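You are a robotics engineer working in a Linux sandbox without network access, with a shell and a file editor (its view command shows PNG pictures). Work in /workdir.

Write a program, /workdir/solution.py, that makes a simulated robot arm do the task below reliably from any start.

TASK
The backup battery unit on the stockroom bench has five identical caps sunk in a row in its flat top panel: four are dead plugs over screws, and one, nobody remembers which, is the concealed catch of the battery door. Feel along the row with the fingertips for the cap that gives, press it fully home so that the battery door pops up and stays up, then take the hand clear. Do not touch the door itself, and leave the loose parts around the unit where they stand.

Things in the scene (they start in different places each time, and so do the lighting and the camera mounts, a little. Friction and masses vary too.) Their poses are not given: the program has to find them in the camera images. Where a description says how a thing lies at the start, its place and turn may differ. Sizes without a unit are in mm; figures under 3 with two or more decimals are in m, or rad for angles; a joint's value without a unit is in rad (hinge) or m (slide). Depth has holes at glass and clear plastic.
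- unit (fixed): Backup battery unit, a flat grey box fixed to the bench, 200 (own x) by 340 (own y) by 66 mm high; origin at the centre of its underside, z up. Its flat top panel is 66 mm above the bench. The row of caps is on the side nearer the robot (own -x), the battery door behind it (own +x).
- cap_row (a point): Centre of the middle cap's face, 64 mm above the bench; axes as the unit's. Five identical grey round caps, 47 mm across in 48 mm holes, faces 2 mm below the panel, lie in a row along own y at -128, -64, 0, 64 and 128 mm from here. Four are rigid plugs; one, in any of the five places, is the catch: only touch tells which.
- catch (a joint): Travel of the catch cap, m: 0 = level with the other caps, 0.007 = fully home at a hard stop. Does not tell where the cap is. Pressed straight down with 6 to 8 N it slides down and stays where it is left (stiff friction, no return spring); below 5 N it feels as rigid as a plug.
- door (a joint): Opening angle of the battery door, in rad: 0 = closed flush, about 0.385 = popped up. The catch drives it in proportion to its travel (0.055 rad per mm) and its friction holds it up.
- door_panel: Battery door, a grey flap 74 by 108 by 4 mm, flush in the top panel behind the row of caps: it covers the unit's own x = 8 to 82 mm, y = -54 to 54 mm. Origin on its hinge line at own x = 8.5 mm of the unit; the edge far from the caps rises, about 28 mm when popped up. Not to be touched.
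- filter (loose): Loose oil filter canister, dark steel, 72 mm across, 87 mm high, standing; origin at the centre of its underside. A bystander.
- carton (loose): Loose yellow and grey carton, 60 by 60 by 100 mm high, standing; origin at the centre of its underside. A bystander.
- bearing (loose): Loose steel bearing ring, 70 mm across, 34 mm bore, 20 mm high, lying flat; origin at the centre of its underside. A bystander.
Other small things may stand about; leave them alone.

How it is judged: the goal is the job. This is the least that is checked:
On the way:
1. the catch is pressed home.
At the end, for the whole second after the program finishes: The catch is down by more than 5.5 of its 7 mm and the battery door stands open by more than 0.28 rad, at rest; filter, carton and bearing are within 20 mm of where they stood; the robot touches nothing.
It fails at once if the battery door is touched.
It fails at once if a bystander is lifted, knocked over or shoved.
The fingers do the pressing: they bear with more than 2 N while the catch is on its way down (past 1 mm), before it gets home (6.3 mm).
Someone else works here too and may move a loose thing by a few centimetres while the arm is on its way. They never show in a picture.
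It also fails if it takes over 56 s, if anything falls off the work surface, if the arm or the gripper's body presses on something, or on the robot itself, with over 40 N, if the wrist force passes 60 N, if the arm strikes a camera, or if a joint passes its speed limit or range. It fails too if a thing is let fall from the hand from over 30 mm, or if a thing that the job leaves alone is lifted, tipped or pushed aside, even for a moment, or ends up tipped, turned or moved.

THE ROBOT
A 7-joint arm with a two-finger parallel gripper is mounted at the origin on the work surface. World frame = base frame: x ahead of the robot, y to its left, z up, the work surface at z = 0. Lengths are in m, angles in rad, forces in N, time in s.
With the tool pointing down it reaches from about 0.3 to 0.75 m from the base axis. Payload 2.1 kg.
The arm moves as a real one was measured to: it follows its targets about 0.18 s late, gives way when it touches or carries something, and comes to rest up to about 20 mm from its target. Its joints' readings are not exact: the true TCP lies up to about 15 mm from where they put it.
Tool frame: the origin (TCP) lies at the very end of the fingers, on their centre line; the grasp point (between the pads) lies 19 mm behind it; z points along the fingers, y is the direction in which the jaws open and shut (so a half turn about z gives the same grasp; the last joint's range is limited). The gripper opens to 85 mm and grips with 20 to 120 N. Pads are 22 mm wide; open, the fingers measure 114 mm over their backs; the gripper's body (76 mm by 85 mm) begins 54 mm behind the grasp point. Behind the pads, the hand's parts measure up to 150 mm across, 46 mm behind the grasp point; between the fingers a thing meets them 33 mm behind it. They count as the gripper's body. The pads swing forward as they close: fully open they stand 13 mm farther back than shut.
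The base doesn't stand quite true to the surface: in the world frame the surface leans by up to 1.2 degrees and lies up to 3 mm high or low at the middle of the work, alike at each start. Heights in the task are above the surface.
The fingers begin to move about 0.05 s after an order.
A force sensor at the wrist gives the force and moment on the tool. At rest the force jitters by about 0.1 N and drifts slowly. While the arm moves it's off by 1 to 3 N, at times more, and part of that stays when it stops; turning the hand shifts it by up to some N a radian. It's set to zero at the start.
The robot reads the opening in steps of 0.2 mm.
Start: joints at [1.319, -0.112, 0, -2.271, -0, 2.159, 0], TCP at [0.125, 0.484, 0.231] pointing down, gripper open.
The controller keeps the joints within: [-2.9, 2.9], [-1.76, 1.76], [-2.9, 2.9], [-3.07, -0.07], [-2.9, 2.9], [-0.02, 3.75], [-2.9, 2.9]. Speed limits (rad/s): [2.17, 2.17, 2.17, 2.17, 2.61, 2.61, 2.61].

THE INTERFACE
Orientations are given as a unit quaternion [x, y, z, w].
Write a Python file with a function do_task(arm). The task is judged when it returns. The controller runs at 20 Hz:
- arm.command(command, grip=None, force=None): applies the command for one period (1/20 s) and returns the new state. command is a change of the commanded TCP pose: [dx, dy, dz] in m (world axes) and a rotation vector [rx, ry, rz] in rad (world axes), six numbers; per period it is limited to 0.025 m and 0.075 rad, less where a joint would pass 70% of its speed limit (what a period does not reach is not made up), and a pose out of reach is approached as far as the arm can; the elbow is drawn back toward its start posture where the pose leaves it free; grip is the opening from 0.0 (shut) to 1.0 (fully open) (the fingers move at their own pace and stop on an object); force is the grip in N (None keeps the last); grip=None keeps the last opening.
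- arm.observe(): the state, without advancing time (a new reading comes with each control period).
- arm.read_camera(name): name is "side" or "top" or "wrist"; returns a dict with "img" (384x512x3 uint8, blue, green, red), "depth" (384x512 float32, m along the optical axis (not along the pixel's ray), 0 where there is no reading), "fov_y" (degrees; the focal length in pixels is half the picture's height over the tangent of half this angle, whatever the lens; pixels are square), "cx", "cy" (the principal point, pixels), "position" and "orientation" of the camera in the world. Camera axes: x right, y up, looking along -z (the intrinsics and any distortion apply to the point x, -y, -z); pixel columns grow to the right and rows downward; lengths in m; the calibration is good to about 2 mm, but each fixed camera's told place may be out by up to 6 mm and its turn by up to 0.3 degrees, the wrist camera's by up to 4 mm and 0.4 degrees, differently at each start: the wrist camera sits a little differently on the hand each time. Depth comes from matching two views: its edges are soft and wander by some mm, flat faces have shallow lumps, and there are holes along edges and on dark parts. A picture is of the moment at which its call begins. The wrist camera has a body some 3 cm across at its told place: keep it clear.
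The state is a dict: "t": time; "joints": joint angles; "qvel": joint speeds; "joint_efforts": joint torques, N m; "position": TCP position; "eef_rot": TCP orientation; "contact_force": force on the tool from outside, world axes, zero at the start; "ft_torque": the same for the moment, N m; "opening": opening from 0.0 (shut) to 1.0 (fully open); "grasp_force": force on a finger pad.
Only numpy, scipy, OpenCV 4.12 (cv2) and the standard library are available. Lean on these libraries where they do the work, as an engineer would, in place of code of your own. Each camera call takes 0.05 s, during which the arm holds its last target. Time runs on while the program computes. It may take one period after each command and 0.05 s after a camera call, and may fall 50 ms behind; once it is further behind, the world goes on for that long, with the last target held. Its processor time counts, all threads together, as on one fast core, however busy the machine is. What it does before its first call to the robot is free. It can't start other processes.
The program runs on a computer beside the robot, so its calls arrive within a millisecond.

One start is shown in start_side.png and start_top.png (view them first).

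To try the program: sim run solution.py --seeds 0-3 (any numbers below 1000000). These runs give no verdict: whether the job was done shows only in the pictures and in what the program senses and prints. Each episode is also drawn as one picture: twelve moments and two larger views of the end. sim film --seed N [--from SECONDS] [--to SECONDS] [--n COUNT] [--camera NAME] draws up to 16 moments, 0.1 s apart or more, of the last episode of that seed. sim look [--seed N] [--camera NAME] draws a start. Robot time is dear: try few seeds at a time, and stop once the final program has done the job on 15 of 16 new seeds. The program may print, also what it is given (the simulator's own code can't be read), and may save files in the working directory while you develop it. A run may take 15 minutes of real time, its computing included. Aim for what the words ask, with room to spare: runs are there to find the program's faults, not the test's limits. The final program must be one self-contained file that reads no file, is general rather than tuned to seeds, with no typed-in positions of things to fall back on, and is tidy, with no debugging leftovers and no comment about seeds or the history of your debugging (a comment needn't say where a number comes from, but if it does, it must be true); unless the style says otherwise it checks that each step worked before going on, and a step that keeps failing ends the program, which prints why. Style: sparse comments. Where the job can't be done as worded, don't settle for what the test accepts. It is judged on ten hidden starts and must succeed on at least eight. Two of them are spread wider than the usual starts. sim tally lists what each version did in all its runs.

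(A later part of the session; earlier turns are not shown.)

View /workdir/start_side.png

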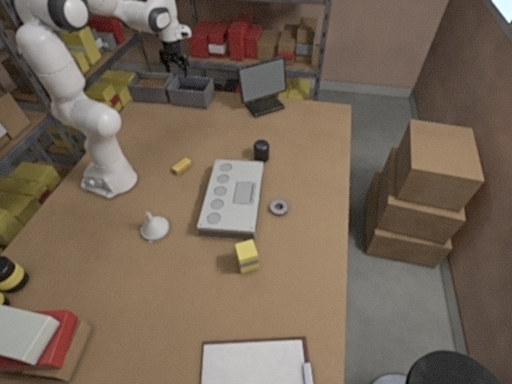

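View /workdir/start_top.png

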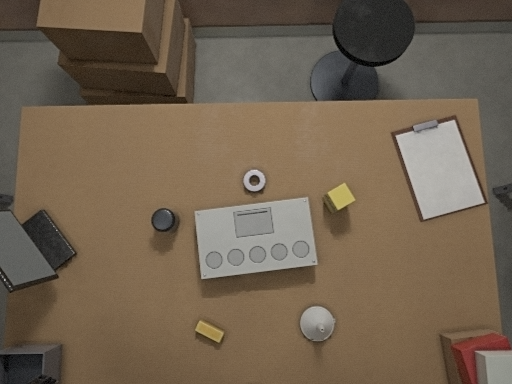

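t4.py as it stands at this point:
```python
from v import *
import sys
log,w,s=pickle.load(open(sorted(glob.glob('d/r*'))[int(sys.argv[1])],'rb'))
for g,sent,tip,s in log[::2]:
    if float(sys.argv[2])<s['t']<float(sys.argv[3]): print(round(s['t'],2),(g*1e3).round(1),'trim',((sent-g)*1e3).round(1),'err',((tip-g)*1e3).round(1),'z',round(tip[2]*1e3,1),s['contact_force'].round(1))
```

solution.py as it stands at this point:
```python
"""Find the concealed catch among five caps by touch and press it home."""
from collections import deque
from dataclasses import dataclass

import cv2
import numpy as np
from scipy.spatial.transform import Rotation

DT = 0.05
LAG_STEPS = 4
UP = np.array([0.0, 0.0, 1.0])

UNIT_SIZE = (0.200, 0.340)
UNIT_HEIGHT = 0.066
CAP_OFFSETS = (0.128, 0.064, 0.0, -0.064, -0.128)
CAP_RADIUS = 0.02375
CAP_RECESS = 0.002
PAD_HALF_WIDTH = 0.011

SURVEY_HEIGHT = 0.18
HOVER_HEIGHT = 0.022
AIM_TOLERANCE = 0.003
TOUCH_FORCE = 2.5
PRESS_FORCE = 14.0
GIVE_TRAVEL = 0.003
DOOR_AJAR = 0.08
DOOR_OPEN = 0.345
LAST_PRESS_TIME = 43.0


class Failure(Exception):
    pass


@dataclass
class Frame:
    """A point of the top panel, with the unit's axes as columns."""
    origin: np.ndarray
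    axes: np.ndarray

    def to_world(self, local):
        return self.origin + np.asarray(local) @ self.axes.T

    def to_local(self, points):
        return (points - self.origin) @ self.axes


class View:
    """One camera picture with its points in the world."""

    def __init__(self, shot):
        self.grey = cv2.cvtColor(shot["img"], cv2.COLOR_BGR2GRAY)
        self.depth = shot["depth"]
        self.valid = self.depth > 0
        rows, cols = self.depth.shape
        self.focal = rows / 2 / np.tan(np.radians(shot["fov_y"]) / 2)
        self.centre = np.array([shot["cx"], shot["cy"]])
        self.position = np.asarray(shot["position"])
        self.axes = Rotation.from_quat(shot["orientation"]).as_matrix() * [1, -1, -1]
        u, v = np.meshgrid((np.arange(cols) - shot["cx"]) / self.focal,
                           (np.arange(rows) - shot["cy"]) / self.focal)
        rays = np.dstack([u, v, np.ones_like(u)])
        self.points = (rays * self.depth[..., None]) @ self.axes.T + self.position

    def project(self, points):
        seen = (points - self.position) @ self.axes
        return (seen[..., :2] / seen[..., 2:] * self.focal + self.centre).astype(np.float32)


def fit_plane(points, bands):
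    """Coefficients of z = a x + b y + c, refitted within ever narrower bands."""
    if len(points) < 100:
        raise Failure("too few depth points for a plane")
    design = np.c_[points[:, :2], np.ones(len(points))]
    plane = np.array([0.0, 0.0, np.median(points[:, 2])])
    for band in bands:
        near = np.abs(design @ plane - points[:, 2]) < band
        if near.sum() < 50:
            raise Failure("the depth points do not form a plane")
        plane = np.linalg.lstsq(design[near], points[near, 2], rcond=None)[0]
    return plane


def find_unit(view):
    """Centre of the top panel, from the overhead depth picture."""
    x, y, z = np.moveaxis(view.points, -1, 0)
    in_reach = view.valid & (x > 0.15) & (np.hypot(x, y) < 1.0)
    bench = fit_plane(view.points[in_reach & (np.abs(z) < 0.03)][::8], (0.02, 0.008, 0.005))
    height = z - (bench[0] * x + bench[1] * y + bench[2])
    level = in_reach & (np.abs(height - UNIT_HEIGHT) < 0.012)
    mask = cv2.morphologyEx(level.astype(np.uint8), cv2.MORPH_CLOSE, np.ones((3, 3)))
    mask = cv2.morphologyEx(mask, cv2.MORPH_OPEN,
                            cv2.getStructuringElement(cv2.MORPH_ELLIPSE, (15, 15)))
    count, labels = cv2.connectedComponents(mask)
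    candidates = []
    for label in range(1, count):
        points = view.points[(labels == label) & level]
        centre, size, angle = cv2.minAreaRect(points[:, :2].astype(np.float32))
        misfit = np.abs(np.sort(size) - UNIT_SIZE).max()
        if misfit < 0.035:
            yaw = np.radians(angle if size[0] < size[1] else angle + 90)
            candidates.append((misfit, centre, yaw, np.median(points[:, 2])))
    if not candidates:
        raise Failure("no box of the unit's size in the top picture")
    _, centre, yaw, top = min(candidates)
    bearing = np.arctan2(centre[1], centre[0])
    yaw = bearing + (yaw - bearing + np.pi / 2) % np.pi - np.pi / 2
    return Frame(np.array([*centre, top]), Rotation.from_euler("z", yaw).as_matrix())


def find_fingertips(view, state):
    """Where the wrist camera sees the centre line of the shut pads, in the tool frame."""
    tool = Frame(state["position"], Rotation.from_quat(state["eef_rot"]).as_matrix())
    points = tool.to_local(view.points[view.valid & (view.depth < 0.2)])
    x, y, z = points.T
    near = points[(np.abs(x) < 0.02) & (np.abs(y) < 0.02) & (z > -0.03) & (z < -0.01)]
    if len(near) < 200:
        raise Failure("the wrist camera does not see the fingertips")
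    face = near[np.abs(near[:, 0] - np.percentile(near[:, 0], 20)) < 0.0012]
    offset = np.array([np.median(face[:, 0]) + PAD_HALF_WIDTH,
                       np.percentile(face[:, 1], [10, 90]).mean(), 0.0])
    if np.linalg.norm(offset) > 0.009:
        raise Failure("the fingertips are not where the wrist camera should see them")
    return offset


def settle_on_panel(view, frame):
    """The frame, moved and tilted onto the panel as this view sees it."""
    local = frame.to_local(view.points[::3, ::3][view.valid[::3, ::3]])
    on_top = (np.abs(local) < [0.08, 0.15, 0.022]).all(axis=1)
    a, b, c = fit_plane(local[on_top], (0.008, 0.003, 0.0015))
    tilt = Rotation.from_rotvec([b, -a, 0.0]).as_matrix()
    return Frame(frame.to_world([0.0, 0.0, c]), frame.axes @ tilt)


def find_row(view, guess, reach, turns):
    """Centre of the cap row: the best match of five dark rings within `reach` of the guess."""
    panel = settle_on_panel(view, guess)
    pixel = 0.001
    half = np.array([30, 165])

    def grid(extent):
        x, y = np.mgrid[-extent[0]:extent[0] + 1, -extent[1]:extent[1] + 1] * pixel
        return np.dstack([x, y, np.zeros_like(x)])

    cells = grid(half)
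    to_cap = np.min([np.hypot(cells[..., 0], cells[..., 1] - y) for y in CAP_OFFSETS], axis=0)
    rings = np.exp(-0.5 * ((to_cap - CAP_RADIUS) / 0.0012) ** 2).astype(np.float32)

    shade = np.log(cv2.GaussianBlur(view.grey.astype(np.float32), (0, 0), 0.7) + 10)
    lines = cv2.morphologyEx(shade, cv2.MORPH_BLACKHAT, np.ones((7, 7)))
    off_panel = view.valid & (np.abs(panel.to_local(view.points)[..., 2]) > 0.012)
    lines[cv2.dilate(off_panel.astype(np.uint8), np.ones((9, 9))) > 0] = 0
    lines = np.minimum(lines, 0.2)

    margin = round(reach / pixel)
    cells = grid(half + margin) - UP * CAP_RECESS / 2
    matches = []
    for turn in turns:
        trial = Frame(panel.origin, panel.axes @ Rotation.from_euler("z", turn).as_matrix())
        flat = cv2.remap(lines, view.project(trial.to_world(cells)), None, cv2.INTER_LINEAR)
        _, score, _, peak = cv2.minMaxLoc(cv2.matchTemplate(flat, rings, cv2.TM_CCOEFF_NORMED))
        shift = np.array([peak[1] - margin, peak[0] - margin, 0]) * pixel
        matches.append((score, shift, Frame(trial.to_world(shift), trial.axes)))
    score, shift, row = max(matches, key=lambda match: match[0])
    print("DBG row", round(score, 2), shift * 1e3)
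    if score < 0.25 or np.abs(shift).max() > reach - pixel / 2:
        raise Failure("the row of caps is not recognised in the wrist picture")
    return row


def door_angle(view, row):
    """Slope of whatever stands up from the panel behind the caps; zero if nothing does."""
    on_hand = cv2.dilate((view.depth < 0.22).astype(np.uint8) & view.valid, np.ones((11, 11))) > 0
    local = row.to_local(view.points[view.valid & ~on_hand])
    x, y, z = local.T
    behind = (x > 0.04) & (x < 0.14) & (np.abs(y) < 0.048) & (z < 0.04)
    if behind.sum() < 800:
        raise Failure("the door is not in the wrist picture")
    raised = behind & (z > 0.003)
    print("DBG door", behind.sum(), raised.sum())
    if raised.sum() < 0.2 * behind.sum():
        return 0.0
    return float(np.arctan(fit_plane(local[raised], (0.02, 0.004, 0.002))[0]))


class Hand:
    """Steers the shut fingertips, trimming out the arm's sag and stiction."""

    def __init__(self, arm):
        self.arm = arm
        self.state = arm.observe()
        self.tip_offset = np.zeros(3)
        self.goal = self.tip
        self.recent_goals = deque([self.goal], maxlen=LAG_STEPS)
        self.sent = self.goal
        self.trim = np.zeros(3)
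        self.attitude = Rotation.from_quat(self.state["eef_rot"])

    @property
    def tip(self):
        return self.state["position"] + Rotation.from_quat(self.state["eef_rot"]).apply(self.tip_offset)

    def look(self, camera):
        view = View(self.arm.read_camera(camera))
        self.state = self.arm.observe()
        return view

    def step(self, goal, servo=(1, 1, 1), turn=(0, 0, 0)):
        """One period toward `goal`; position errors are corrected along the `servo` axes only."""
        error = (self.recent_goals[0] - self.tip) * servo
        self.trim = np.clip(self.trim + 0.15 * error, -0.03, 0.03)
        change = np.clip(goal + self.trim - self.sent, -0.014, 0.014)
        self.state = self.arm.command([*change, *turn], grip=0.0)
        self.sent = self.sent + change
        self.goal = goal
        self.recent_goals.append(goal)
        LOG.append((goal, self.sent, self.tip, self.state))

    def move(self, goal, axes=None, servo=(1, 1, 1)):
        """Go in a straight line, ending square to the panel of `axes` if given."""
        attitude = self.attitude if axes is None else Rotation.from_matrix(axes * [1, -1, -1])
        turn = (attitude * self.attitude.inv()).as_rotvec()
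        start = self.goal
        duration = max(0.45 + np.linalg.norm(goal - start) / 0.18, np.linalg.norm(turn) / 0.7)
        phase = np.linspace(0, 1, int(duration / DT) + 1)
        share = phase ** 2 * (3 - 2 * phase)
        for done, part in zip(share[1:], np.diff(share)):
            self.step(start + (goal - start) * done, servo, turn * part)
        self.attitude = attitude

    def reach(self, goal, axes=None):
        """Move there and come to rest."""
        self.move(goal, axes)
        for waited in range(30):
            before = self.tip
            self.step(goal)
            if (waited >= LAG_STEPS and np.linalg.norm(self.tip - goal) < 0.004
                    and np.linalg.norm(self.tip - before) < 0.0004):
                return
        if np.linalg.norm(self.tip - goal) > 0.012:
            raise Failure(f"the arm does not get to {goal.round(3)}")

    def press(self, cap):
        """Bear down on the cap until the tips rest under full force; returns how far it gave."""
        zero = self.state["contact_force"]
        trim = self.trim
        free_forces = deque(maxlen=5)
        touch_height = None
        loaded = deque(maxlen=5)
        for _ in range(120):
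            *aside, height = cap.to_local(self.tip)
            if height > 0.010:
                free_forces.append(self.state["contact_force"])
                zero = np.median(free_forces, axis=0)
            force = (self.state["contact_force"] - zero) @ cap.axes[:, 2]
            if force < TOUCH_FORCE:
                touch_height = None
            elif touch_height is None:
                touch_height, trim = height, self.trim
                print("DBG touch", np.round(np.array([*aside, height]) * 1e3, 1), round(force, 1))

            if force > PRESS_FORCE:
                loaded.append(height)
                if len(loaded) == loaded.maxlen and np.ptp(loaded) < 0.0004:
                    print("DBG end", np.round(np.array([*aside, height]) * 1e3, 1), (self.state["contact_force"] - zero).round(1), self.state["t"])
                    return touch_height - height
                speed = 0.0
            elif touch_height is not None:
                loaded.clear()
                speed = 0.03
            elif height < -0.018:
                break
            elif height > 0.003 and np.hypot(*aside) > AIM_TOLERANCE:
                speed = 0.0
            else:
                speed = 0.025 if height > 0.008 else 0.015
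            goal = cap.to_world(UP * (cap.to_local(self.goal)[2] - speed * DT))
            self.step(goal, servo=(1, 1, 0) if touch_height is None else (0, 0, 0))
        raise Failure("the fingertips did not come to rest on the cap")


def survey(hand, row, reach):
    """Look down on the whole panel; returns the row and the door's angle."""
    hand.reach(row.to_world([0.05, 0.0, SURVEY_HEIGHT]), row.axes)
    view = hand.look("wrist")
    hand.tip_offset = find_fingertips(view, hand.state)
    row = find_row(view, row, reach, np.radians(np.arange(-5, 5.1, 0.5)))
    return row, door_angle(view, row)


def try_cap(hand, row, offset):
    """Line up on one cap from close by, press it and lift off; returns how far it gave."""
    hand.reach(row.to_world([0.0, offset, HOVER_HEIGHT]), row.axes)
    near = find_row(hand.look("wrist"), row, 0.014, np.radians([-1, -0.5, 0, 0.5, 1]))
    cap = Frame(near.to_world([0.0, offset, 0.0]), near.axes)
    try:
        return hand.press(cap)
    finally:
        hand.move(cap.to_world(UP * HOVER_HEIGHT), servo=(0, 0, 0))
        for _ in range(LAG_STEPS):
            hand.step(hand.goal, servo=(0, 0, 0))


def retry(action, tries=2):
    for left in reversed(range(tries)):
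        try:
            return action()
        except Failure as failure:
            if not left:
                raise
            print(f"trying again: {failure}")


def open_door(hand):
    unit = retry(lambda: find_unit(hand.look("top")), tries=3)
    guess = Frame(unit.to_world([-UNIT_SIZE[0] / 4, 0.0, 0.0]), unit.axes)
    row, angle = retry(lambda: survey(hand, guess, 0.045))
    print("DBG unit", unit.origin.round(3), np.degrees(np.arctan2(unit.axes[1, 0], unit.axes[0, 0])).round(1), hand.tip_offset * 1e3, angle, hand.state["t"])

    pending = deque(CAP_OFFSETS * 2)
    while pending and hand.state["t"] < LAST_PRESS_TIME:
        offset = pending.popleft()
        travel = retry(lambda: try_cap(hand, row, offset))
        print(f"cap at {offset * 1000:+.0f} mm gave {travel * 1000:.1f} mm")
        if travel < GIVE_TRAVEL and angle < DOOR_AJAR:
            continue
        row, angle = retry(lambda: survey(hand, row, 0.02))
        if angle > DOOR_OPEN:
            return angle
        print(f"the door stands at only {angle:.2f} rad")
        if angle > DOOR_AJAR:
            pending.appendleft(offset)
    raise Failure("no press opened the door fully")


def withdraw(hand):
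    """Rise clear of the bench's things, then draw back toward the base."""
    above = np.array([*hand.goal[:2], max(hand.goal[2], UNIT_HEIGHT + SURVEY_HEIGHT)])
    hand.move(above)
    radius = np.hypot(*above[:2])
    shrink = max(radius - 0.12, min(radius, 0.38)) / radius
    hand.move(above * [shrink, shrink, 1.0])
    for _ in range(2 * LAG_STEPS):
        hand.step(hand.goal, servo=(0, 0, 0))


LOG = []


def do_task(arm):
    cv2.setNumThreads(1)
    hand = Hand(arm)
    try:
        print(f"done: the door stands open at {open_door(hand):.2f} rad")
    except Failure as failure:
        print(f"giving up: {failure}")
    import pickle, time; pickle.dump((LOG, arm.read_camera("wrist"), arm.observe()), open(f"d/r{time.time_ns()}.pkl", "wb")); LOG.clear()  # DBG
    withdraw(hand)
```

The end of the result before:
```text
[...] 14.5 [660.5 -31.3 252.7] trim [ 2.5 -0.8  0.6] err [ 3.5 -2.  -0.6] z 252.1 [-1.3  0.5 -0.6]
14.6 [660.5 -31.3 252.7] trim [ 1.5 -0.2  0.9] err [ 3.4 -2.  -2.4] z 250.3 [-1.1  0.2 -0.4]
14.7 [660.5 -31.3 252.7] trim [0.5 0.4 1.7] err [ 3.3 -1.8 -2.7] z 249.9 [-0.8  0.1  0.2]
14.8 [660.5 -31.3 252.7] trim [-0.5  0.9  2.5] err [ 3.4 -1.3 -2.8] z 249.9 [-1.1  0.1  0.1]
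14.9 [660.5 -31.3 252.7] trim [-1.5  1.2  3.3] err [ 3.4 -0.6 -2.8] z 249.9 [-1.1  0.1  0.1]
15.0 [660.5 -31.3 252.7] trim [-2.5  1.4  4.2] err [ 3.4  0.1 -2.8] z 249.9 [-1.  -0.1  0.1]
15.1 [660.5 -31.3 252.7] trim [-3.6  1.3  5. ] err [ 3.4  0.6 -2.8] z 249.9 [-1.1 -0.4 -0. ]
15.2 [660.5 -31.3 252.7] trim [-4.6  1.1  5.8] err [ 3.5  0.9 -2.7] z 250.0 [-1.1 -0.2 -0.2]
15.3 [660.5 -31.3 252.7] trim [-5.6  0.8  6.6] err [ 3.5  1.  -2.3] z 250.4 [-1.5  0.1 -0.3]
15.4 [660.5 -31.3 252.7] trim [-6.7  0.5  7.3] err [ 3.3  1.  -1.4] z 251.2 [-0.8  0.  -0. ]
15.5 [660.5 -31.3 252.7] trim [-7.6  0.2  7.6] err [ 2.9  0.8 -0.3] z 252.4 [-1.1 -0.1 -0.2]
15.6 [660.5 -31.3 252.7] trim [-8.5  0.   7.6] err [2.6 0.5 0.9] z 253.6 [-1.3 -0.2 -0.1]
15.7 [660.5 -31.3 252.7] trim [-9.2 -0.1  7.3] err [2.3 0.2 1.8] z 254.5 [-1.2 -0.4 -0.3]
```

```bash
cd /workdir; python3 - <<'E'
s=open('solution.py').read()
def rep(a,b):
    global s
    assert s.count(a)==1,a
    s=s.replace(a,b)
rep('''        self.trim = np.zeros(3)
''','''        self.trim = np.zeros(3)
        self.error = np.zeros(3)
''')
rep('''        error = (self.recent_goals[0] - self.tip) * servo
        self.trim = np.clip(self.trim + 0.15 * error, -0.03, 0.03)
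''','''        error = self.recent_goals[0] - self.tip
        correction = 0.15 * error + 0.6 * (error - self.error)
        self.trim = np.clip(self.trim + correction * servo, -0.03, 0.03)
        self.error = error
''')
rep('''            if (waited >= LAG_STEPS and np.linalg.norm(self.tip - goal) < 0.004
                    and np.linalg.norm(self.tip - before) < 0.0004):
''','''            if (waited >= LAG_STEPS and np.linalg.norm(self.tip - goal) < 0.007
                    and np.linalg.norm(self.tip - before) < 0.0005):
''')
rep("> 0.012:\n            raise","> 0.015:\n            raise")
rep("        trim = self.trim\n","")
rep("touch_height, trim = height, self.trim","touch_height = height")
rep("speed = 0.025 if height > 0.008 else 0.015","speed = 0.035 if height > 0.014 else 0.018")
rep('''        hand.move(cap.to_world(UP * HOVER_HEIGHT), servo=(0, 0, 0))
        for _ in range(LAG_STEPS):
            hand.step(hand.goal, servo=(0, 0, 0))
''','''        hand.lift(cap)
''')
rep('''        raise Failure("the fingertips did not come to rest on the cap")
''','''        raise Failure("the fingertips did not come to rest on the cap")

    def lift(self, cap):
        """Straight up, until the tips are well above the panel."""
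        self.trim = np.zeros(3)
        self.move(cap.to_world(UP * (HOVER_HEIGHT + 0.006)), servo=(1, 1, 0))
        for _ in range(30):
            if cap.to_local(self.tip)[2] > HOVER_HEIGHT / 2:
                return
            self.step(self.goal)
        raise Failure("the fingertips do not come off the cap")
''')
rep('''    hand.reach(row.to_world([0.0, offset, HOVER''','''    if hand.state["t"] > LAST_PRESS_TIME:
        raise Failure("no time is left for another press")
    hand.reach(row.to_world([0.0, offset, HOVER''')
rep('''    while pending and hand.state["t"] < LAST_PRESS_TIME:''','''    while pending:''')
rep("if travel < GIVE_TRAVEL and angle < DOOR_AJAR:","if travel < GIVE_TRAVEL and angle < DOOR_AJAR and offset != CAP_OFFSETS[-1]:")
rep("        if angle > DOOR_AJAR:\n","        if angle > DOOR_AJAR and travel > GIVE_TRAVEL:\n")
open('solution.py','w').write(s)
E
sim run solution.py --seeds 3-6
```

```text
seed 3: ran (19.36 s, 0.16 s of it while the program computed)
  peaks (forces smoothed over 0.04 s; joint_speed as a share of its limit): {'wrist_N': 19.79, 'joint_speed': 0.3}
  printed:
    DBG row 0.92 [ 6. -7.  0.]
    DBG door 6652 0
    DBG unit [ 0.551 -0.105  0.069] 8.9 [0.22264877 0.0045611  0.        ] 0.0 4.8
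    DBG row 0.56 [1. 6. 0.]
    DBG touch [ 0.7  0.3 -1.9] 5.2
    DBG end [ 0.7  0.3 -2.1] [-6.8  0.5 17.8] 8.7917
    cap at +128 mm gave 0.2 mm
    DBG row 0.7 [1. 5. 0.]
    DBG touch [ 0.4  0.  -2. ] 4.9
    DBG end [ 0.3  0.3 -9.3] [-5.2  0.7 15.1] 13.1917
    cap at +64 mm gave 7.2 mm
    DBG row 0.83 [0. 0. 0.]
    DBG door 7018 4738
    done: the door stands open at 0.38 rad
seed 4: ran (15.15 s, 0.15 s of it while the program computed)
  peaks (forces smoothed over 0.04 s; joint_speed as a share of its limit): {'wrist_N': 20.64, 'joint_speed': 0.29}
  printed:
    DBG row 0.9 [16. -7.  0.]
    DBG door 5685 0
    DBG unit [0.579 0.043 0.067] -9.2 [0.00933296 0.23622713 0.        ] 0.0 4.4
    DBG row 0.59 [-2.  5.  0.]
    DBG touch [-1.4 -0.   2.7] 3.9
    DBG end [-1.6  0.1 -4.5] [-5.9 -1.  15.8] 9.0917
    cap at +128 mm gave 7.2 mm
    DBG row 0.83 [0. 0. 0.]
    DBG door 6893 4690
    done: the door stands open at 0.38 rad
seed 5: ran (14.07 s, 0.17 s of it while the program computed)
  peaks (forces smoothed over 0.04 s; joint_speed as a share of its limit): {'wrist_N': 16.61, 'joint_speed': 0.3}
  printed:
    DBG row 0.91 [ 6. -8.  0.]
    DBG door 6275 0
    DBG unit [0.505 0.008 0.067] 3.9 [-2.29800472 -0.68972229  0.        ] 0.0 4.15
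    DBG row 0.56 [0. 5. 0.]
    DBG touch [ 0.2 -0.   1.3] 4.6
    DBG end [ 0.1  0.2 -6.1] [-5.4 -1.3 15.6] 8.0417
    cap at +128 mm gave 7.4 mm
    DBG row 0.83 [ 0. -1.  0.]
    DBG door 6941 4639
    done: the door stands open at 0.38 rad
seed 6: ran (36.87 s, 0.17 s of it while the program computed)
  peaks (forces smoothed over 0.04 s; joint_speed as a share of its limit): {'wrist_N': 22.27, 'joint_speed': 0.31}
  printed:
    DBG row 0.92 [  9. -10.   0.]
    DBG door 6536 2
    DBG unit [ 0.538 -0.041  0.071] 18.0 [ 0.62955575 -1.03745954  0.        ] 0.0 4.5
    DBG row 0.59 [2. 6. 0.]
    DBG touch [ 0.8 -0.  -3.3] 16.0
    DBG end [ 0.8  0.1 -3.4] [-6.6 -0.6 17.6] 8.4417
    cap at +128 mm gave 0.1 mm
    DBG row 0.71 [1. 5. 0.]
    DBG touch [ 0.1 -0.2 -3.2] 4.6
    DBG end [ 0.1 -0.2 -3.4] [-7.2 -0.2 18.2] 12.7917
    cap at +64 mm gave 0.2 mm
    DBG row 0.79 [0. 5. 0.]
    DBG touch [ 0.5 -0.3 -3.3] 2.7
    DBG end [ 0.5 -0.3 -3.4] [-6.6  0.9 15.9] 18.8417
    cap at +0 mm gave 0.2 mm
    DBG row 0.7 [-1.  4.  0.]
    DBG touch [-0.1  0.  -3.2] 17.8
    DBG touch [ 0.6 -0.4 -3.2] 4.8
    DBG end [ 0.5 -0.4 -3.4] [-6.3  1.6 15.7] 24.8417
    cap at -64 mm gave 0.2 mm
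    DBG row 0.55 [-2.  4.  0.]
    DBG touch [-0.1  0.  -3.3] 4.6
    DBG end [  0.    0.1 -10.4] [-7.6  2.7 15. ] 30.7917
    cap at -128 mm gave 7.1 mm
    DBG row 0.84 [0. 0. 0.]
    DBG door 7267 5079
    done: the door stands open at 0.38 rad
seed 3 drawn, picture: /workdir/pics/film_10_3.png
seed 4 drawn, picture: /workdir/pics/film_10_4.png
seed 5 drawn, picture: /workdir/pics/film_10_5.png
seed 6 drawn, picture: /workdir/pics/film_10_6.png
4 run
```

```bash
cd /workdir; for i in -1 -2 -3 -4; do python3 t4.py $i 30 30.2; done; echo; i=$(ls -S d/r* | head -1); python3 - <<E
import pickle,numpy as np
np.set_printoptions(suppress=True)
log,w,s=pickle.load(open("$i",'rb'))
for g,sent,tip,s in log[::2]:
    if 12.5<s['t']<26: print(round(s['t'],2),(g*1e3).round(1),'trim',((sent-g)*1e3).round(1),'err',((tip-g)*1e3).round(1),'z',round(tip[2]*1e3,1),s['contact_force'].round(1))
E
```

```text
30.09 [ 540.3 -180.9   50.9] trim [ 7.7 -4.1  3.4] err [-0.1  0.4 19.3] z 70.2 [-1.9  0.1  5.9]
30.19 [ 540.3 -181.    47.9] trim [ 7.7 -4.1  3.4] err [-0.1  0.4 20. ] z 67.8 [-2.4  0.8  6.2]

12.54 [480.8   2.8  51.8] trim [ 1.3 -1.6  1.5] err [ 0.1  0.1 20.4] z 72.1 [-5.2 -1.1 14.2]
12.64 [480.8   2.8  50.3] trim [ 1.3 -1.6  1.5] err [ 0.1  0.1 21.8] z 72.1 [-6.1 -0.9 17. ]
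12.74 [480.8   2.8  50.3] trim [ 1.3 -1.6  1.5] err [ 0.1  0.1 21.8] z 72.1 [-6.8 -1.  18.4]
12.84 [480.8   2.8  51. ] trim [-0. -0.  0.] err [ 0.1  0.1 21. ] z 72.1 [-7.1 -0.7 18.3]
12.94 [480.8   2.9  56.5] trim [-0.  -0.1  0. ] err [ 0.1  0.1 15.5] z 72.0 [-6.7 -1.6 18.4]
13.04 [480.8   3.   65.8] trim [-0.  -0.1  0. ] err [ 0.1 -0.1  6.4] z 72.1 [-5.6 -1.8 14. ]
13.14 [480.8   3.2  76.8] trim [-0.1 -0.1  0. ] err [ 0.2 -0.2 -4.6] z 72.2 [-3.7 -1.6  7.8]
13.24 [480.7   3.3  87.9] trim [-0.2 -0.   0. ] err [  0.3  -0.3 -15.6] z 72.4 [ 0.9 -1.  -0. ]
13.34 [480.7   3.4  97.2] trim [-0.5 -0.2  0. ] err [  1.2   0.5 -23.2] z 74.0 [ 0.9 -1.1 -1.1]
13.44 [480.7   3.5 102.7] trim [-1.8 -1.1  0. ] err [  2.1   1.6 -23.4] z 79.3 [ 0.1 -0.5 -0.7]
13.54 [480.7   3.5 103.4] trim [-2.6 -2.1  2.4] err [  2.1   1.9 -16.2] z 87.2 [ 0.2 -0.1 -0.1]
13.64 [481.6   0.7 103.2] trim [-3.3 -2.5  4.6] err [ 1.3  4.2 -8.4] z 94.7 [ 0.9 -0.5 -0. ]
13.74 [483.9  -6.8 102.5] trim [-3.9 -2.3  3.2] err [-1.1 10.3 -2.4] z 100.2 [ 0.8 -0.4  0.6]
13.84 [487.3 -17.3 101.6] trim [-3.9 -3.1  1.4] err [-4.1 17.6  0.7] z 102.3 [ 0.9 -0.3  1.3]
13.94 [491.1 -29.4 100.5] trim [-2.6 -5.8  0.8] err [-8.  23.2  1.8] z 102.3 [ 0.3  0.2 -0.1]
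14.04 [495.  -41.4  99.5] trim [ 0.5 -8.7  0.1] err [-12.   24.3   2.7] z 102.2 [ 0.2 -0.5  0.1]
14.14 [498.3 -52.   98.6] trim [ 4.5 -9.7 -0.8] err [-13.2  19.9   3.5] z 102.1 [-0.3 -0.5  0.7]
14.24 [500.7 -59.4  97.9] trim [ 6.8 -8.2 -2. ] err [-10.3  11.7   3.7] z 101.6 [ 0.4 -1.5  0.7]
14.34 [501.6 -62.3  97.7] trim [ 6.9 -5.3 -2.8] err [-5.1  2.2  2.3] z 100.0 [ 0.7 -1.6  1. ]
14.44 [501.6 -62.3  97.7] trim [ 5.7 -2.9 -2.2] err [-0.5 -3.9 -0.4] z 97.2 [ 0.6 -0.9 -0.3]
14.54 [501.6 -62.3  97.7] trim [ 4.2 -1.6 -0.3] err [ 1.4 -4.2 -3. ] z 94.7 [ 0.8 -0.7 -0.2]
14.64 [501.6 -62.3  97.7] trim [ 3.3 -0.8  1.9] err [ 1.5 -3.2 -3.8] z 93.8 [ 0.5 -0.8 -0. ]
14.74 [501.6 -62.3  97.7] trim [ 2.7 -0.7  3. ] err [ 1.9 -2.  -3.7] z 94.0 [ 0.2 -0.7  0.3]
14.84 [501.6 -62.3  97.7] trim [ 1.9 -0.8  4. ] err [ 2.1 -1.1 -3.6] z 94.1 [ 0.3 -0.6 -0. ]
14.99 [500.  -57.6  97.6] trim [ 1.1 -1.   4. ] err [ 3.9 -5.3 -3.4] z 94.1 [ 0.3 -0.8  0.2]
15.09 [500.  -57.6  97.6] trim [ 0.4 -1.3  4. ] err [ 3.9 -3.9 -3.5] z 94.1 [ 0.6 -0.8  0.4]
15.19 [500.  -57.6  97.6] trim [-1.7  1.5  4. ] err [ 4.  -2.2 -3.5] z 94.1 [ 0.7 -0.8 -0.1]
15.29 [500.  -57.6  97.6] trim [-2.9  1.1  4. ] err [ 3.9 -0.6 -3.3] z 94.3 [ 0.3 -0.7  0.2]
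15.39 [500.  -57.6  97.6] trim [-4.1  0.4  4. ] err [ 3.9  0.3 -3. ] z 94.6 [ 0.6 -0.4  0. ]
15.49 [500.  -57.6  97.6] trim [-5.2 -0.   4. ] err [ 3.8  0.4 -2.6] z 95.0 [ 0.6 -0.8 -0.1]
15.59 [500.  -57.6  97.6] trim [-6.3 -0.2  4. ] err [ 3.5  0.5 -2.4] z 95.2 [ 0.5 -0.6  0.2]
15.69 [500.  -57.6  97.6] trim [-6.9 -0.4  4. ] err [ 2.7  0.6 -2.4] z 95.2 [ 0.5 -0.7  0.4]
15.79 [500.  -57.6  94.1] trim [-7.1 -0.6  4. ] err [1.7 0.7 1. ] z 95.1 [ 0.8 -0.6  0.5]
15.89 [500.  -57.7  90.6] trim [-6.9 -0.8  4. ] err [0.4 0.6 3.9] z 94.5 [ 0.5 -0.6 -0.2]
15.99 [500.1 -57.7  87.1] trim [-5.9 -0.8  4. ] err [-1.4  0.4  6.1] z 93.2 [ 0.6 -0.5 -0.1]
16.09 [500.1 -57.8  83.6] trim [-4.2 -0.8  4. ] err [-3.3  0.4  8.4] z 91.9 [ 0.2 -0.3  0.1]
16.19 [500.1 -57.8  83.6] trim [-2.1 -1.   4. ] err [-4.5  0.5  7.4] z 91.0 [ 0.2 -1.   0.2]
16.29 [500.1 -57.8  83.6] trim [-0.3 -1.3  4. ] err [-4.9  0.7  6.5] z 90.1 [ 0.3 -0.8 -0.1]
16.39 [500.1 -57.8  83.6] trim [ 1.4 -1.6  4. ] err [-5.1  0.8  5.8] z 89.4 [ 0.4 -0.8  0. ]
16.49 [500.1 -57.8  83.6] trim [ 3.  -1.9  4. ] err [-5.1  0.8  5.3] z 88.9 [ 0.3 -0.5  0.2]
16.59 [500.1 -57.8  83.6] trim [ 4.5 -2.1  4. ] err [-5.   0.7  5.1] z 88.7 [ 0.5 -0.6 -0.1]
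16.69 [500.1 -57.8  83.6] trim [ 5.8 -2.2  4. ] err [-4.5  0.6  5. ] z 88.6 [ 0.7 -0.9 -0.2]
16.79 [500.1 -57.8  83.6] trim [ 6.6 -2.3  4. ] err [-3.4  0.4  5.1] z 88.7 [ 0.7 -0.5  0. ]
16.89 [500.1 -57.8  82.7] trim [ 6.7 -2.3  4. ] err [-2.   0.3  6.1] z 88.8 [ 0.8 -0.4  0.3]
16.99 [500.1 -57.8  80.9] trim [ 6.5 -2.3  4. ] err [-1.2  0.2  7.6] z 88.5 [ 0.6 -0.8  0.3]
17.09 [500.1 -57.8  79.1] trim [ 6.6 -2.4  4. ] err [-1.1  0.3  8.5] z 87.6 [ 0.4 -0.4  0.4]
17.19 [500.1 -57.9  77.3] trim [ 7.  -2.4  4. ] err [-1.1  0.2  8.8] z 86.1 [ 0.3 -0.6  0. ]
17.29 [500.1 -57.9  75.5] trim [ 7.3 -2.5  4. ] err [-1.1  0.2  8.7] z 84.2 [-0.2 -0.3 -0.1]
17.39 [500.1 -57.9  73.7] trim [ 7.5 -2.5  4. ] err [-0.9  0.2  8.5] z 82.2 [ 0.3 -0.  -0.1]
17.49 [500.1 -57.9  71.9] trim [ 7.7 -2.5  4. ] err [-0.8  0.1  8.4] z 80.3 [ 1.  -0.4 -0.1]
17.59 [500.1 -57.9  70.1] trim [ 7.8 -2.5  4. ] err [-0.5  0.1  8.3] z 78.4 [ 0.6 -0.5  0.2]
17.69 [500.1 -58.   68.3] trim [ 7.8 -2.5  4. ] err [-0.3  0.1  8.4] z 76.7 [ 0.  -0.3 -0.1]
17.79 [500.1 -58.   66.5] trim [ 7.8 -2.5  4. ] err [-0.2  0.1  8.4] z 74.9 [ 0.5 -0.6  0.1]
17.89 [500.2 -58.   64.7] trim [ 7.8 -2.6  4. ] err [-0.2  0.1  8.4] z 73.1 [ 0.7 -0.8  0.1]
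17.99 [500.2 -58.   62.9] trim [ 7.8 -2.6  4. ] err [0.4 0.  9.4] z 72.3 [ 0.2 -0.2  0.4]
18.09 [500.2 -58.1  60.5] trim [ 7.4 -2.5  4. ] err [ 0.6  0.1 11.7] z 72.1 [-1.9 -0.2  5.3]
18.19 [500.2 -58.1  57.5] trim [ 7.4 -2.5  4. ] err [ 0.6  0.1 14.6] z 72.1 [-2.  -0.2  5.4]
18.29 [500.2 -58.2  54.5] trim [ 7.4 -2.5  4. ] err [ 0.5  0.2 17.6] z 72.1 [-2.  -0.3  6.9]
18.39 [500.2 -58.2  51.5] trim [ 7.4 -2.5  4. ] err [ 0.5  0.2 20.6] z 72.1 [-3.2 -0.1  9.2]
18.49 [500.2 -58.2  48.5] trim [ 7.4 -2.5  4. ] err [ 0.5  0.2 23.5] z 72.0 [-4.1  0.1 11.1]
18.59 [500.2 -58.3  45.5] trim [ 7.4 -2.5  4. ] err [ 0.5  0.3 26.5] z 72.0 [-5.   0.1 13.5]
18.69 [500.2 -58.3  44. ] trim [ 7.4 -2.5  4. ] err [ 0.5  0.3 28. ] z 72.0 [-6.   0.3 15.4]
18.79 [500.2 -58.3  44. ] trim [ 7.4 -2.5  4. ] err [ 0.5  0.3 28. ] z 72.0 [-6.1  0.2 15.9]
18.89 [500.2 -58.3  44.8] trim [-0.1 -0.   0. ] err [ 0.5  0.3 27.2] z 72.0 [-6.4  0.3 16. ]
18.99 [500.2 -58.2  50.2] trim [-0.2 -0.1  0. ] err [ 0.4  0.2 21.7] z 71.9 [-7.5 -0.2 21.7]
19.09 [500.2 -58.1  59.4] trim [-0.3 -0.3  0. ] err [ 0.5  0.1 12.5] z 71.9 [-5.9 -0.3 17.3]
19.19 [500.1 -57.9  70.7] trim [-0.5 -0.3  0. ] err [ 0.6 -0.   1.3] z 72.0 [-4.2 -0.8 11.4]
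19.29 [500.1 -57.8  82.5] trim [-0.7 -0.3  0. ] err [  0.7  -0.2 -10.3] z 72.2 [-2.4 -0.8  4. ]
19.39 [500.  -57.6  93. ] trim [-1.  -0.2  0. ] err [  1.1  -0.1 -20.3] z 72.7 [ 0.4 -0.9 -0.3]
19.49 [500.  -57.5 100.5] trim [-1.9 -0.5  0. ] err [  2.2   0.6 -24.4] z 76.1 [ 0.6 -0.4 -0.4]
19.59 [500.  -57.5 103.4] trim [-3.  -1.1  0. ] err [  2.3   1.  -20.2] z 83.2 [ 0.8 -0.6  0.4]
19.69 [500.2 -58.2 103.4] trim [-3.7 -1.5  3.7] err [  2.1   1.7 -11.9] z 91.5 [ 0.3 -0.1  0.9]
19.79 [502.  -63.5 103. ] trim [-4.4 -1.6  3.8] err [ 0.2  6.5 -4.9] z 98.1 [ 0.8 -0.7  0.2]
19.89 [505.1 -72.7 102.3] trim [-4.7 -1.6  1.8] err [-2.9 13.8 -0.5] z 101.8 [ 0.2 -0.2  0.6]
19.99 [508.9 -84.1 101.5] trim [-3.8 -3.6  0.7] err [-7.2 20.8  0.7] z 102.2 [1.1 0.2 0.5]
20.09 [513.  -96.3 100.6] trim [-0.7 -6.9  0.5] err [-12.1  24.7   1.6] z 102.3 [0.  0.  0.2]
20.19 [ 516.8 -107.8   99.8] trim [ 3.6 -9.4 -0.3] err [-14.1  23.2   2.9] z 102.7 [ 0.  -0.1  0.8]
20.29 [ 519.9 -116.9   99.2] trim [ 6.3 -9.2 -1.8] err [-11.9  16.5   3.8] z 103.0 [-0.1 -1.1  0.6]
20.39 [ 521.7 -122.2   98.8] trim [ 6.7 -6.8 -2.9] err [-7.2  7.2  3. ] z 101.8 [-0.  -0.8  0.5]
20.49 [ 521.9 -122.9   98.7] trim [ 5.8 -4.  -2.6] err [-1.9 -1.5  0.3] z 99.0 [ 0.6 -1.   0.8]
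20.59 [ 521.9 -122.9   98.7] trim [ 4.3 -2.2 -0.7] err [ 1.3 -4.4 -3. ] z 95.8 [ 1.1 -0.7  0.3]
20.69 [ 521.9 -122.9   98.7] trim [ 2.9 -1.   2. ] err [ 1.8 -3.8 -4.7] z 94.1 [ 0.6 -0.8 -0.4]
20.79 [ 521.9 -122.9   98.7] trim [ 2.4 -0.5  3.7] err [ 1.8 -2.9 -4.6] z 94.1 [ 0.5 -0.6 -0.1]
20.94 [ 520.4 -119.3   98.7] trim [ 1.6 -0.6  3.7] err [ 3.7 -5.3 -4.1] z 94.6 [ 0.7 -0.7  0.3]
21.04 [ 520.4 -119.3   98.7] trim [ 0.9 -0.7  3.7] err [ 3.8 -4.  -4. ] z 94.7 [ 0.2 -0.9  0.1]
21.14 [ 520.4 -119.3   98.7] trim [-1.3  1.7  3.7] err [ 3.9 -2.8 -3.8] z 94.9 [ 0.4 -0.5  0. ]
21.24 [ 520.4 -119.3   98.7] trim [-2.5  1.8  3.7] err [ 4.  -1.7 -3.6] z 95.1 [ 0.6 -0.4 -0. ]
21.34 [ 520.4 -119.3   98.7] trim [-3.8  1.6  3.7] err [ 4.1 -0.9 -3.3] z 95.4 [ 0.4 -0.5  0.2]
21.44 [ 520.4 -119.3   98.7] trim [-5.   1.6  3.7] err [ 4.  -0.7 -2.9] z 95.7 [ 0.8 -0.7  0.2]
21.54 [ 520.4 -119.3   98.7] trim [-6.   1.8  3.7] err [ 3.5 -0.6 -2.8] z 95.9 [ 0.5 -0.8  0.1]
21.64 [ 520.4 -119.3   98.7] trim [-6.6  1.8  3.7] err [ 2.5 -0.4 -2.8] z 95.8 [ 0.5 -0.6  0.3]
21.74 [ 520.4 -119.3   95.2] trim [-6.6  1.8  3.7] err [ 1.5 -0.1  0.6] z 95.8 [ 0.3 -0.6  0.5]
21.84 [ 520.4 -119.4   91.7] trim [-6.4  1.7  3.7] err [0.4 0.2 3.5] z 95.2 [ 0.7 -0.6  0.4]
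21.94 [ 520.4 -119.5   88.2] trim [-5.5  1.4  3.7] err [-1.3  0.7  5.8] z 93.9 [ 0.8 -0.1  0.5]
22.04 [ 520.4 -119.5   84.7] trim [-3.9  0.9  3.7] err [-3.1  1.2  7.9] z 92.6 [ 0.5 -0.7 -0.1]
22.14 [ 520.4 -119.5   84.7] trim [-1.9  0.2  3.7] err [-4.3  1.5  6.9] z 91.6 [ 0.1 -0.5  0.1]
22.24 [ 520.4 -119.5   84.7] trim [-0.2 -0.4  3.7] err [-4.7  1.6  5.9] z 90.6 [ 0.1 -0.4  0.2]
22.34 [ 520.4 -119.5   84.7] trim [ 1.5 -0.9  3.7] err [-5.1  1.7  5.2] z 89.8 [ 0.3 -0.4  0.2]
22.44 [ 520.4 -119.5   84.7] trim [ 3.2 -1.4  3.7] err [-5.2  1.7  4.7] z 89.4 [ 0.4 -0.5  0.3]
22.54 [ 520.4 -119.5   84.7] trim [ 4.8 -2.   3.7] err [-5.1  1.7  4.5] z 89.2 [ 0.3 -0.4  0.1]
22.64 [ 520.4 -119.5   84.7] trim [ 6.1 -2.4  3.7] err [-4.4  1.5  4.5] z 89.2 [ 0.2 -0.3 -0.3]
22.74 [ 520.4 -119.5   84.7] trim [ 6.7 -2.7  3.7] err [-3.1  1.2  4.7] z 89.3 [ 0.6 -0.3 -0.1]
22.84 [ 520.4 -119.5   82.9] trim [ 6.7 -2.8  3.7] err [-1.8  0.8  6.4] z 89.3 [ 0.7 -0.2  0.1]
22.94 [ 520.4 -119.6   80.3] trim [ 6.5 -2.8  3.7] err [-1.1  0.6  8.6] z 88.9 [ 0.3 -0.3  0.2]
23.04 [ 520.4 -119.6   78.5] trim [ 6.7 -2.8  3.7] err [-1.2  0.4  8.9] z 87.4 [ 0.5 -0.7  0.4]
23.14 [ 520.4 -119.6   76.7] trim [ 7.1 -2.9  3.7] err [-1.2  0.4  8.5] z 85.2 [ 0.1 -0.6 -0.5]
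23.24 [ 520.4 -119.7   74.9] trim [ 7.4 -3.   3.7] err [-1.1  0.4  8. ] z 82.9 [ 0.6 -0.9  0.1]
23.34 [ 520.4 -119.7   73.1] trim [ 7.7 -3.2  3.7] err [-1.   0.4  7.7] z 80.8 [ 0.6 -0.4 -0. ]
23.44 [ 520.4 -119.7   71.3] trim [ 7.8 -3.2  3.7] err [-0.7  0.4  7.7] z 79.0 [ 0.3 -0.6 -0.2]
23.54 [ 520.4 -119.8   69.5] trim [ 7.8 -3.3  3.7] err [-0.4  0.2  7.7] z 77.2 [ 0.6 -1.   0.2]
23.64 [ 520.3 -119.8   67.7] trim [ 7.8 -3.3  3.7] err [-0.2  0.2  7.8] z 75.5 [ 0.6 -0.5  0.6]
23.74 [ 520.3 -119.8   65.9] trim [ 7.8 -3.3  3.7] err [-0.2  0.1  7.9] z 73.8 [ 0.4 -0.6 -0. ]
23.84 [ 520.3 -119.8   64.1] trim [ 7.8 -3.3  3.7] err [-0.1  0.1  8. ] z 72.0 [-4.6  1.1 18. ]
23.94 [ 520.3 -119.9   63.2] trim [ 7.4 -3.2  3.7] err [ 0.6 -0.   8.9] z 72.1 [ 0.9 -0.6  1.8]
24.04 [ 520.3 -119.9   60.8] trim [ 7.2 -3.2  3.7] err [ 0.7  0.  11.3] z 72.1 [-1.4 -0.3  3.1]
24.14 [ 520.3 -119.9   57.8] trim [ 7.2 -3.2  3.7] err [ 0.7  0.1 14.3] z 72.1 [-1.6 -0.1  5.1]
24.24 [ 520.3 -120.    54.8] trim [ 7.2 -3.2  3.7] err [ 0.6  0.1 17.3] z 72.0 [-1.9  0.   6.7]
24.34 [ 520.3 -120.    51.8] trim [ 7.2 -3.2  3.7] err [ 0.6  0.2 20.2] z 72.0 [-2.5  0.1  8.9]
24.44 [ 520.3 -120.1   48.8] trim [ 7.2 -3.2  3.7] err [ 0.6  0.2 23.2] z 72.0 [-3.6  0.2 10.5]
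24.54 [ 520.3 -120.1   45.8] trim [ 7.2 -3.2  3.7] err [ 0.6  0.2 26.1] z 71.9 [-4.3  0.6 12.7]
24.64 [ 520.3 -120.2   42.8] trim [ 7.2 -3.2  3.7] err [ 0.6  0.3 29.1] z 71.9 [-5.2  0.7 14.5]
24.74 [ 520.3 -120.2   42.8] trim [ 7.2 -3.2  3.7] err [ 0.6  0.3 29.1] z 71.9 [-5.8  0.8 16. ]
24.84 [ 520.3 -120.2   42.8] trim [ 7.2 -3.2  3.7] err [ 0.6  0.3 29.1] z 71.9 [-5.8  1.1 15.9]
24.94 [ 520.3 -120.1   45.7] trim [-0.2 -0.1  0. ] err [ 0.6  0.3 26.1] z 71.8 [-5.5  0.5 17.4]
25.04 [ 520.3 -120.    53.4] trim [-0.3 -0.2  0. ] err [ 0.5  0.2 18.4] z 71.8 [-5.9  0.5 19.1]
25.14 [ 520.3 -119.8   64.1] trim [-0.5 -0.3  0. ] err [0.6 0.  7.8] z 71.9 [-4.5 -0.  14.3]
25.24 [ 520.4 -119.6   76. ] trim [-0.7 -0.3  0. ] err [ 0.7 -0.2 -4. ] z 72.0 [-2.6 -0.4  7.5]
25.34 [ 520.4 -119.5   87.6] trim [-1.  -0.2  0. ] err [  0.7  -0.4 -15.4] z 72.2 [ 0.1 -1.   0.2]
25.44 [ 520.4 -119.3   97. ] trim [-1.4 -0.1  0. ] err [  1.6  -0.1 -23.2] z 73.7 [ 0.4 -0.3 -0.5]
25.54 [ 520.4 -119.2  102.5] trim [-2.7 -0.4  0. ] err [  2.6   0.3 -23.3] z 79.2 [ 1.1 -1.  -0.6]
25.64 [ 520.4 -119.2  103.3] trim [-3.8 -0.7  2.3] err [  2.7   0.5 -15.9] z 87.3 [ 0.1 -0.5 -0.5]
25.74 [ 521.3 -122.   103.1] trim [-4.6 -0.8  4.2] err [ 1.7  3.1 -8. ] z 95.1 [0.3 0.1 0.2]
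25.84 [ 523.8 -129.3  102.7] trim [-5.3 -0.7  2.6] err [-1.   9.6 -2.2] z 100.5 [ 1.  -0.2  0.7]
25.94 [ 527.3 -139.6  102.2] trim [-5.1 -1.6  0.9] err [-4.8 17.1  0.2] z 102.4 [ 0.8 -0.   0.7]
```

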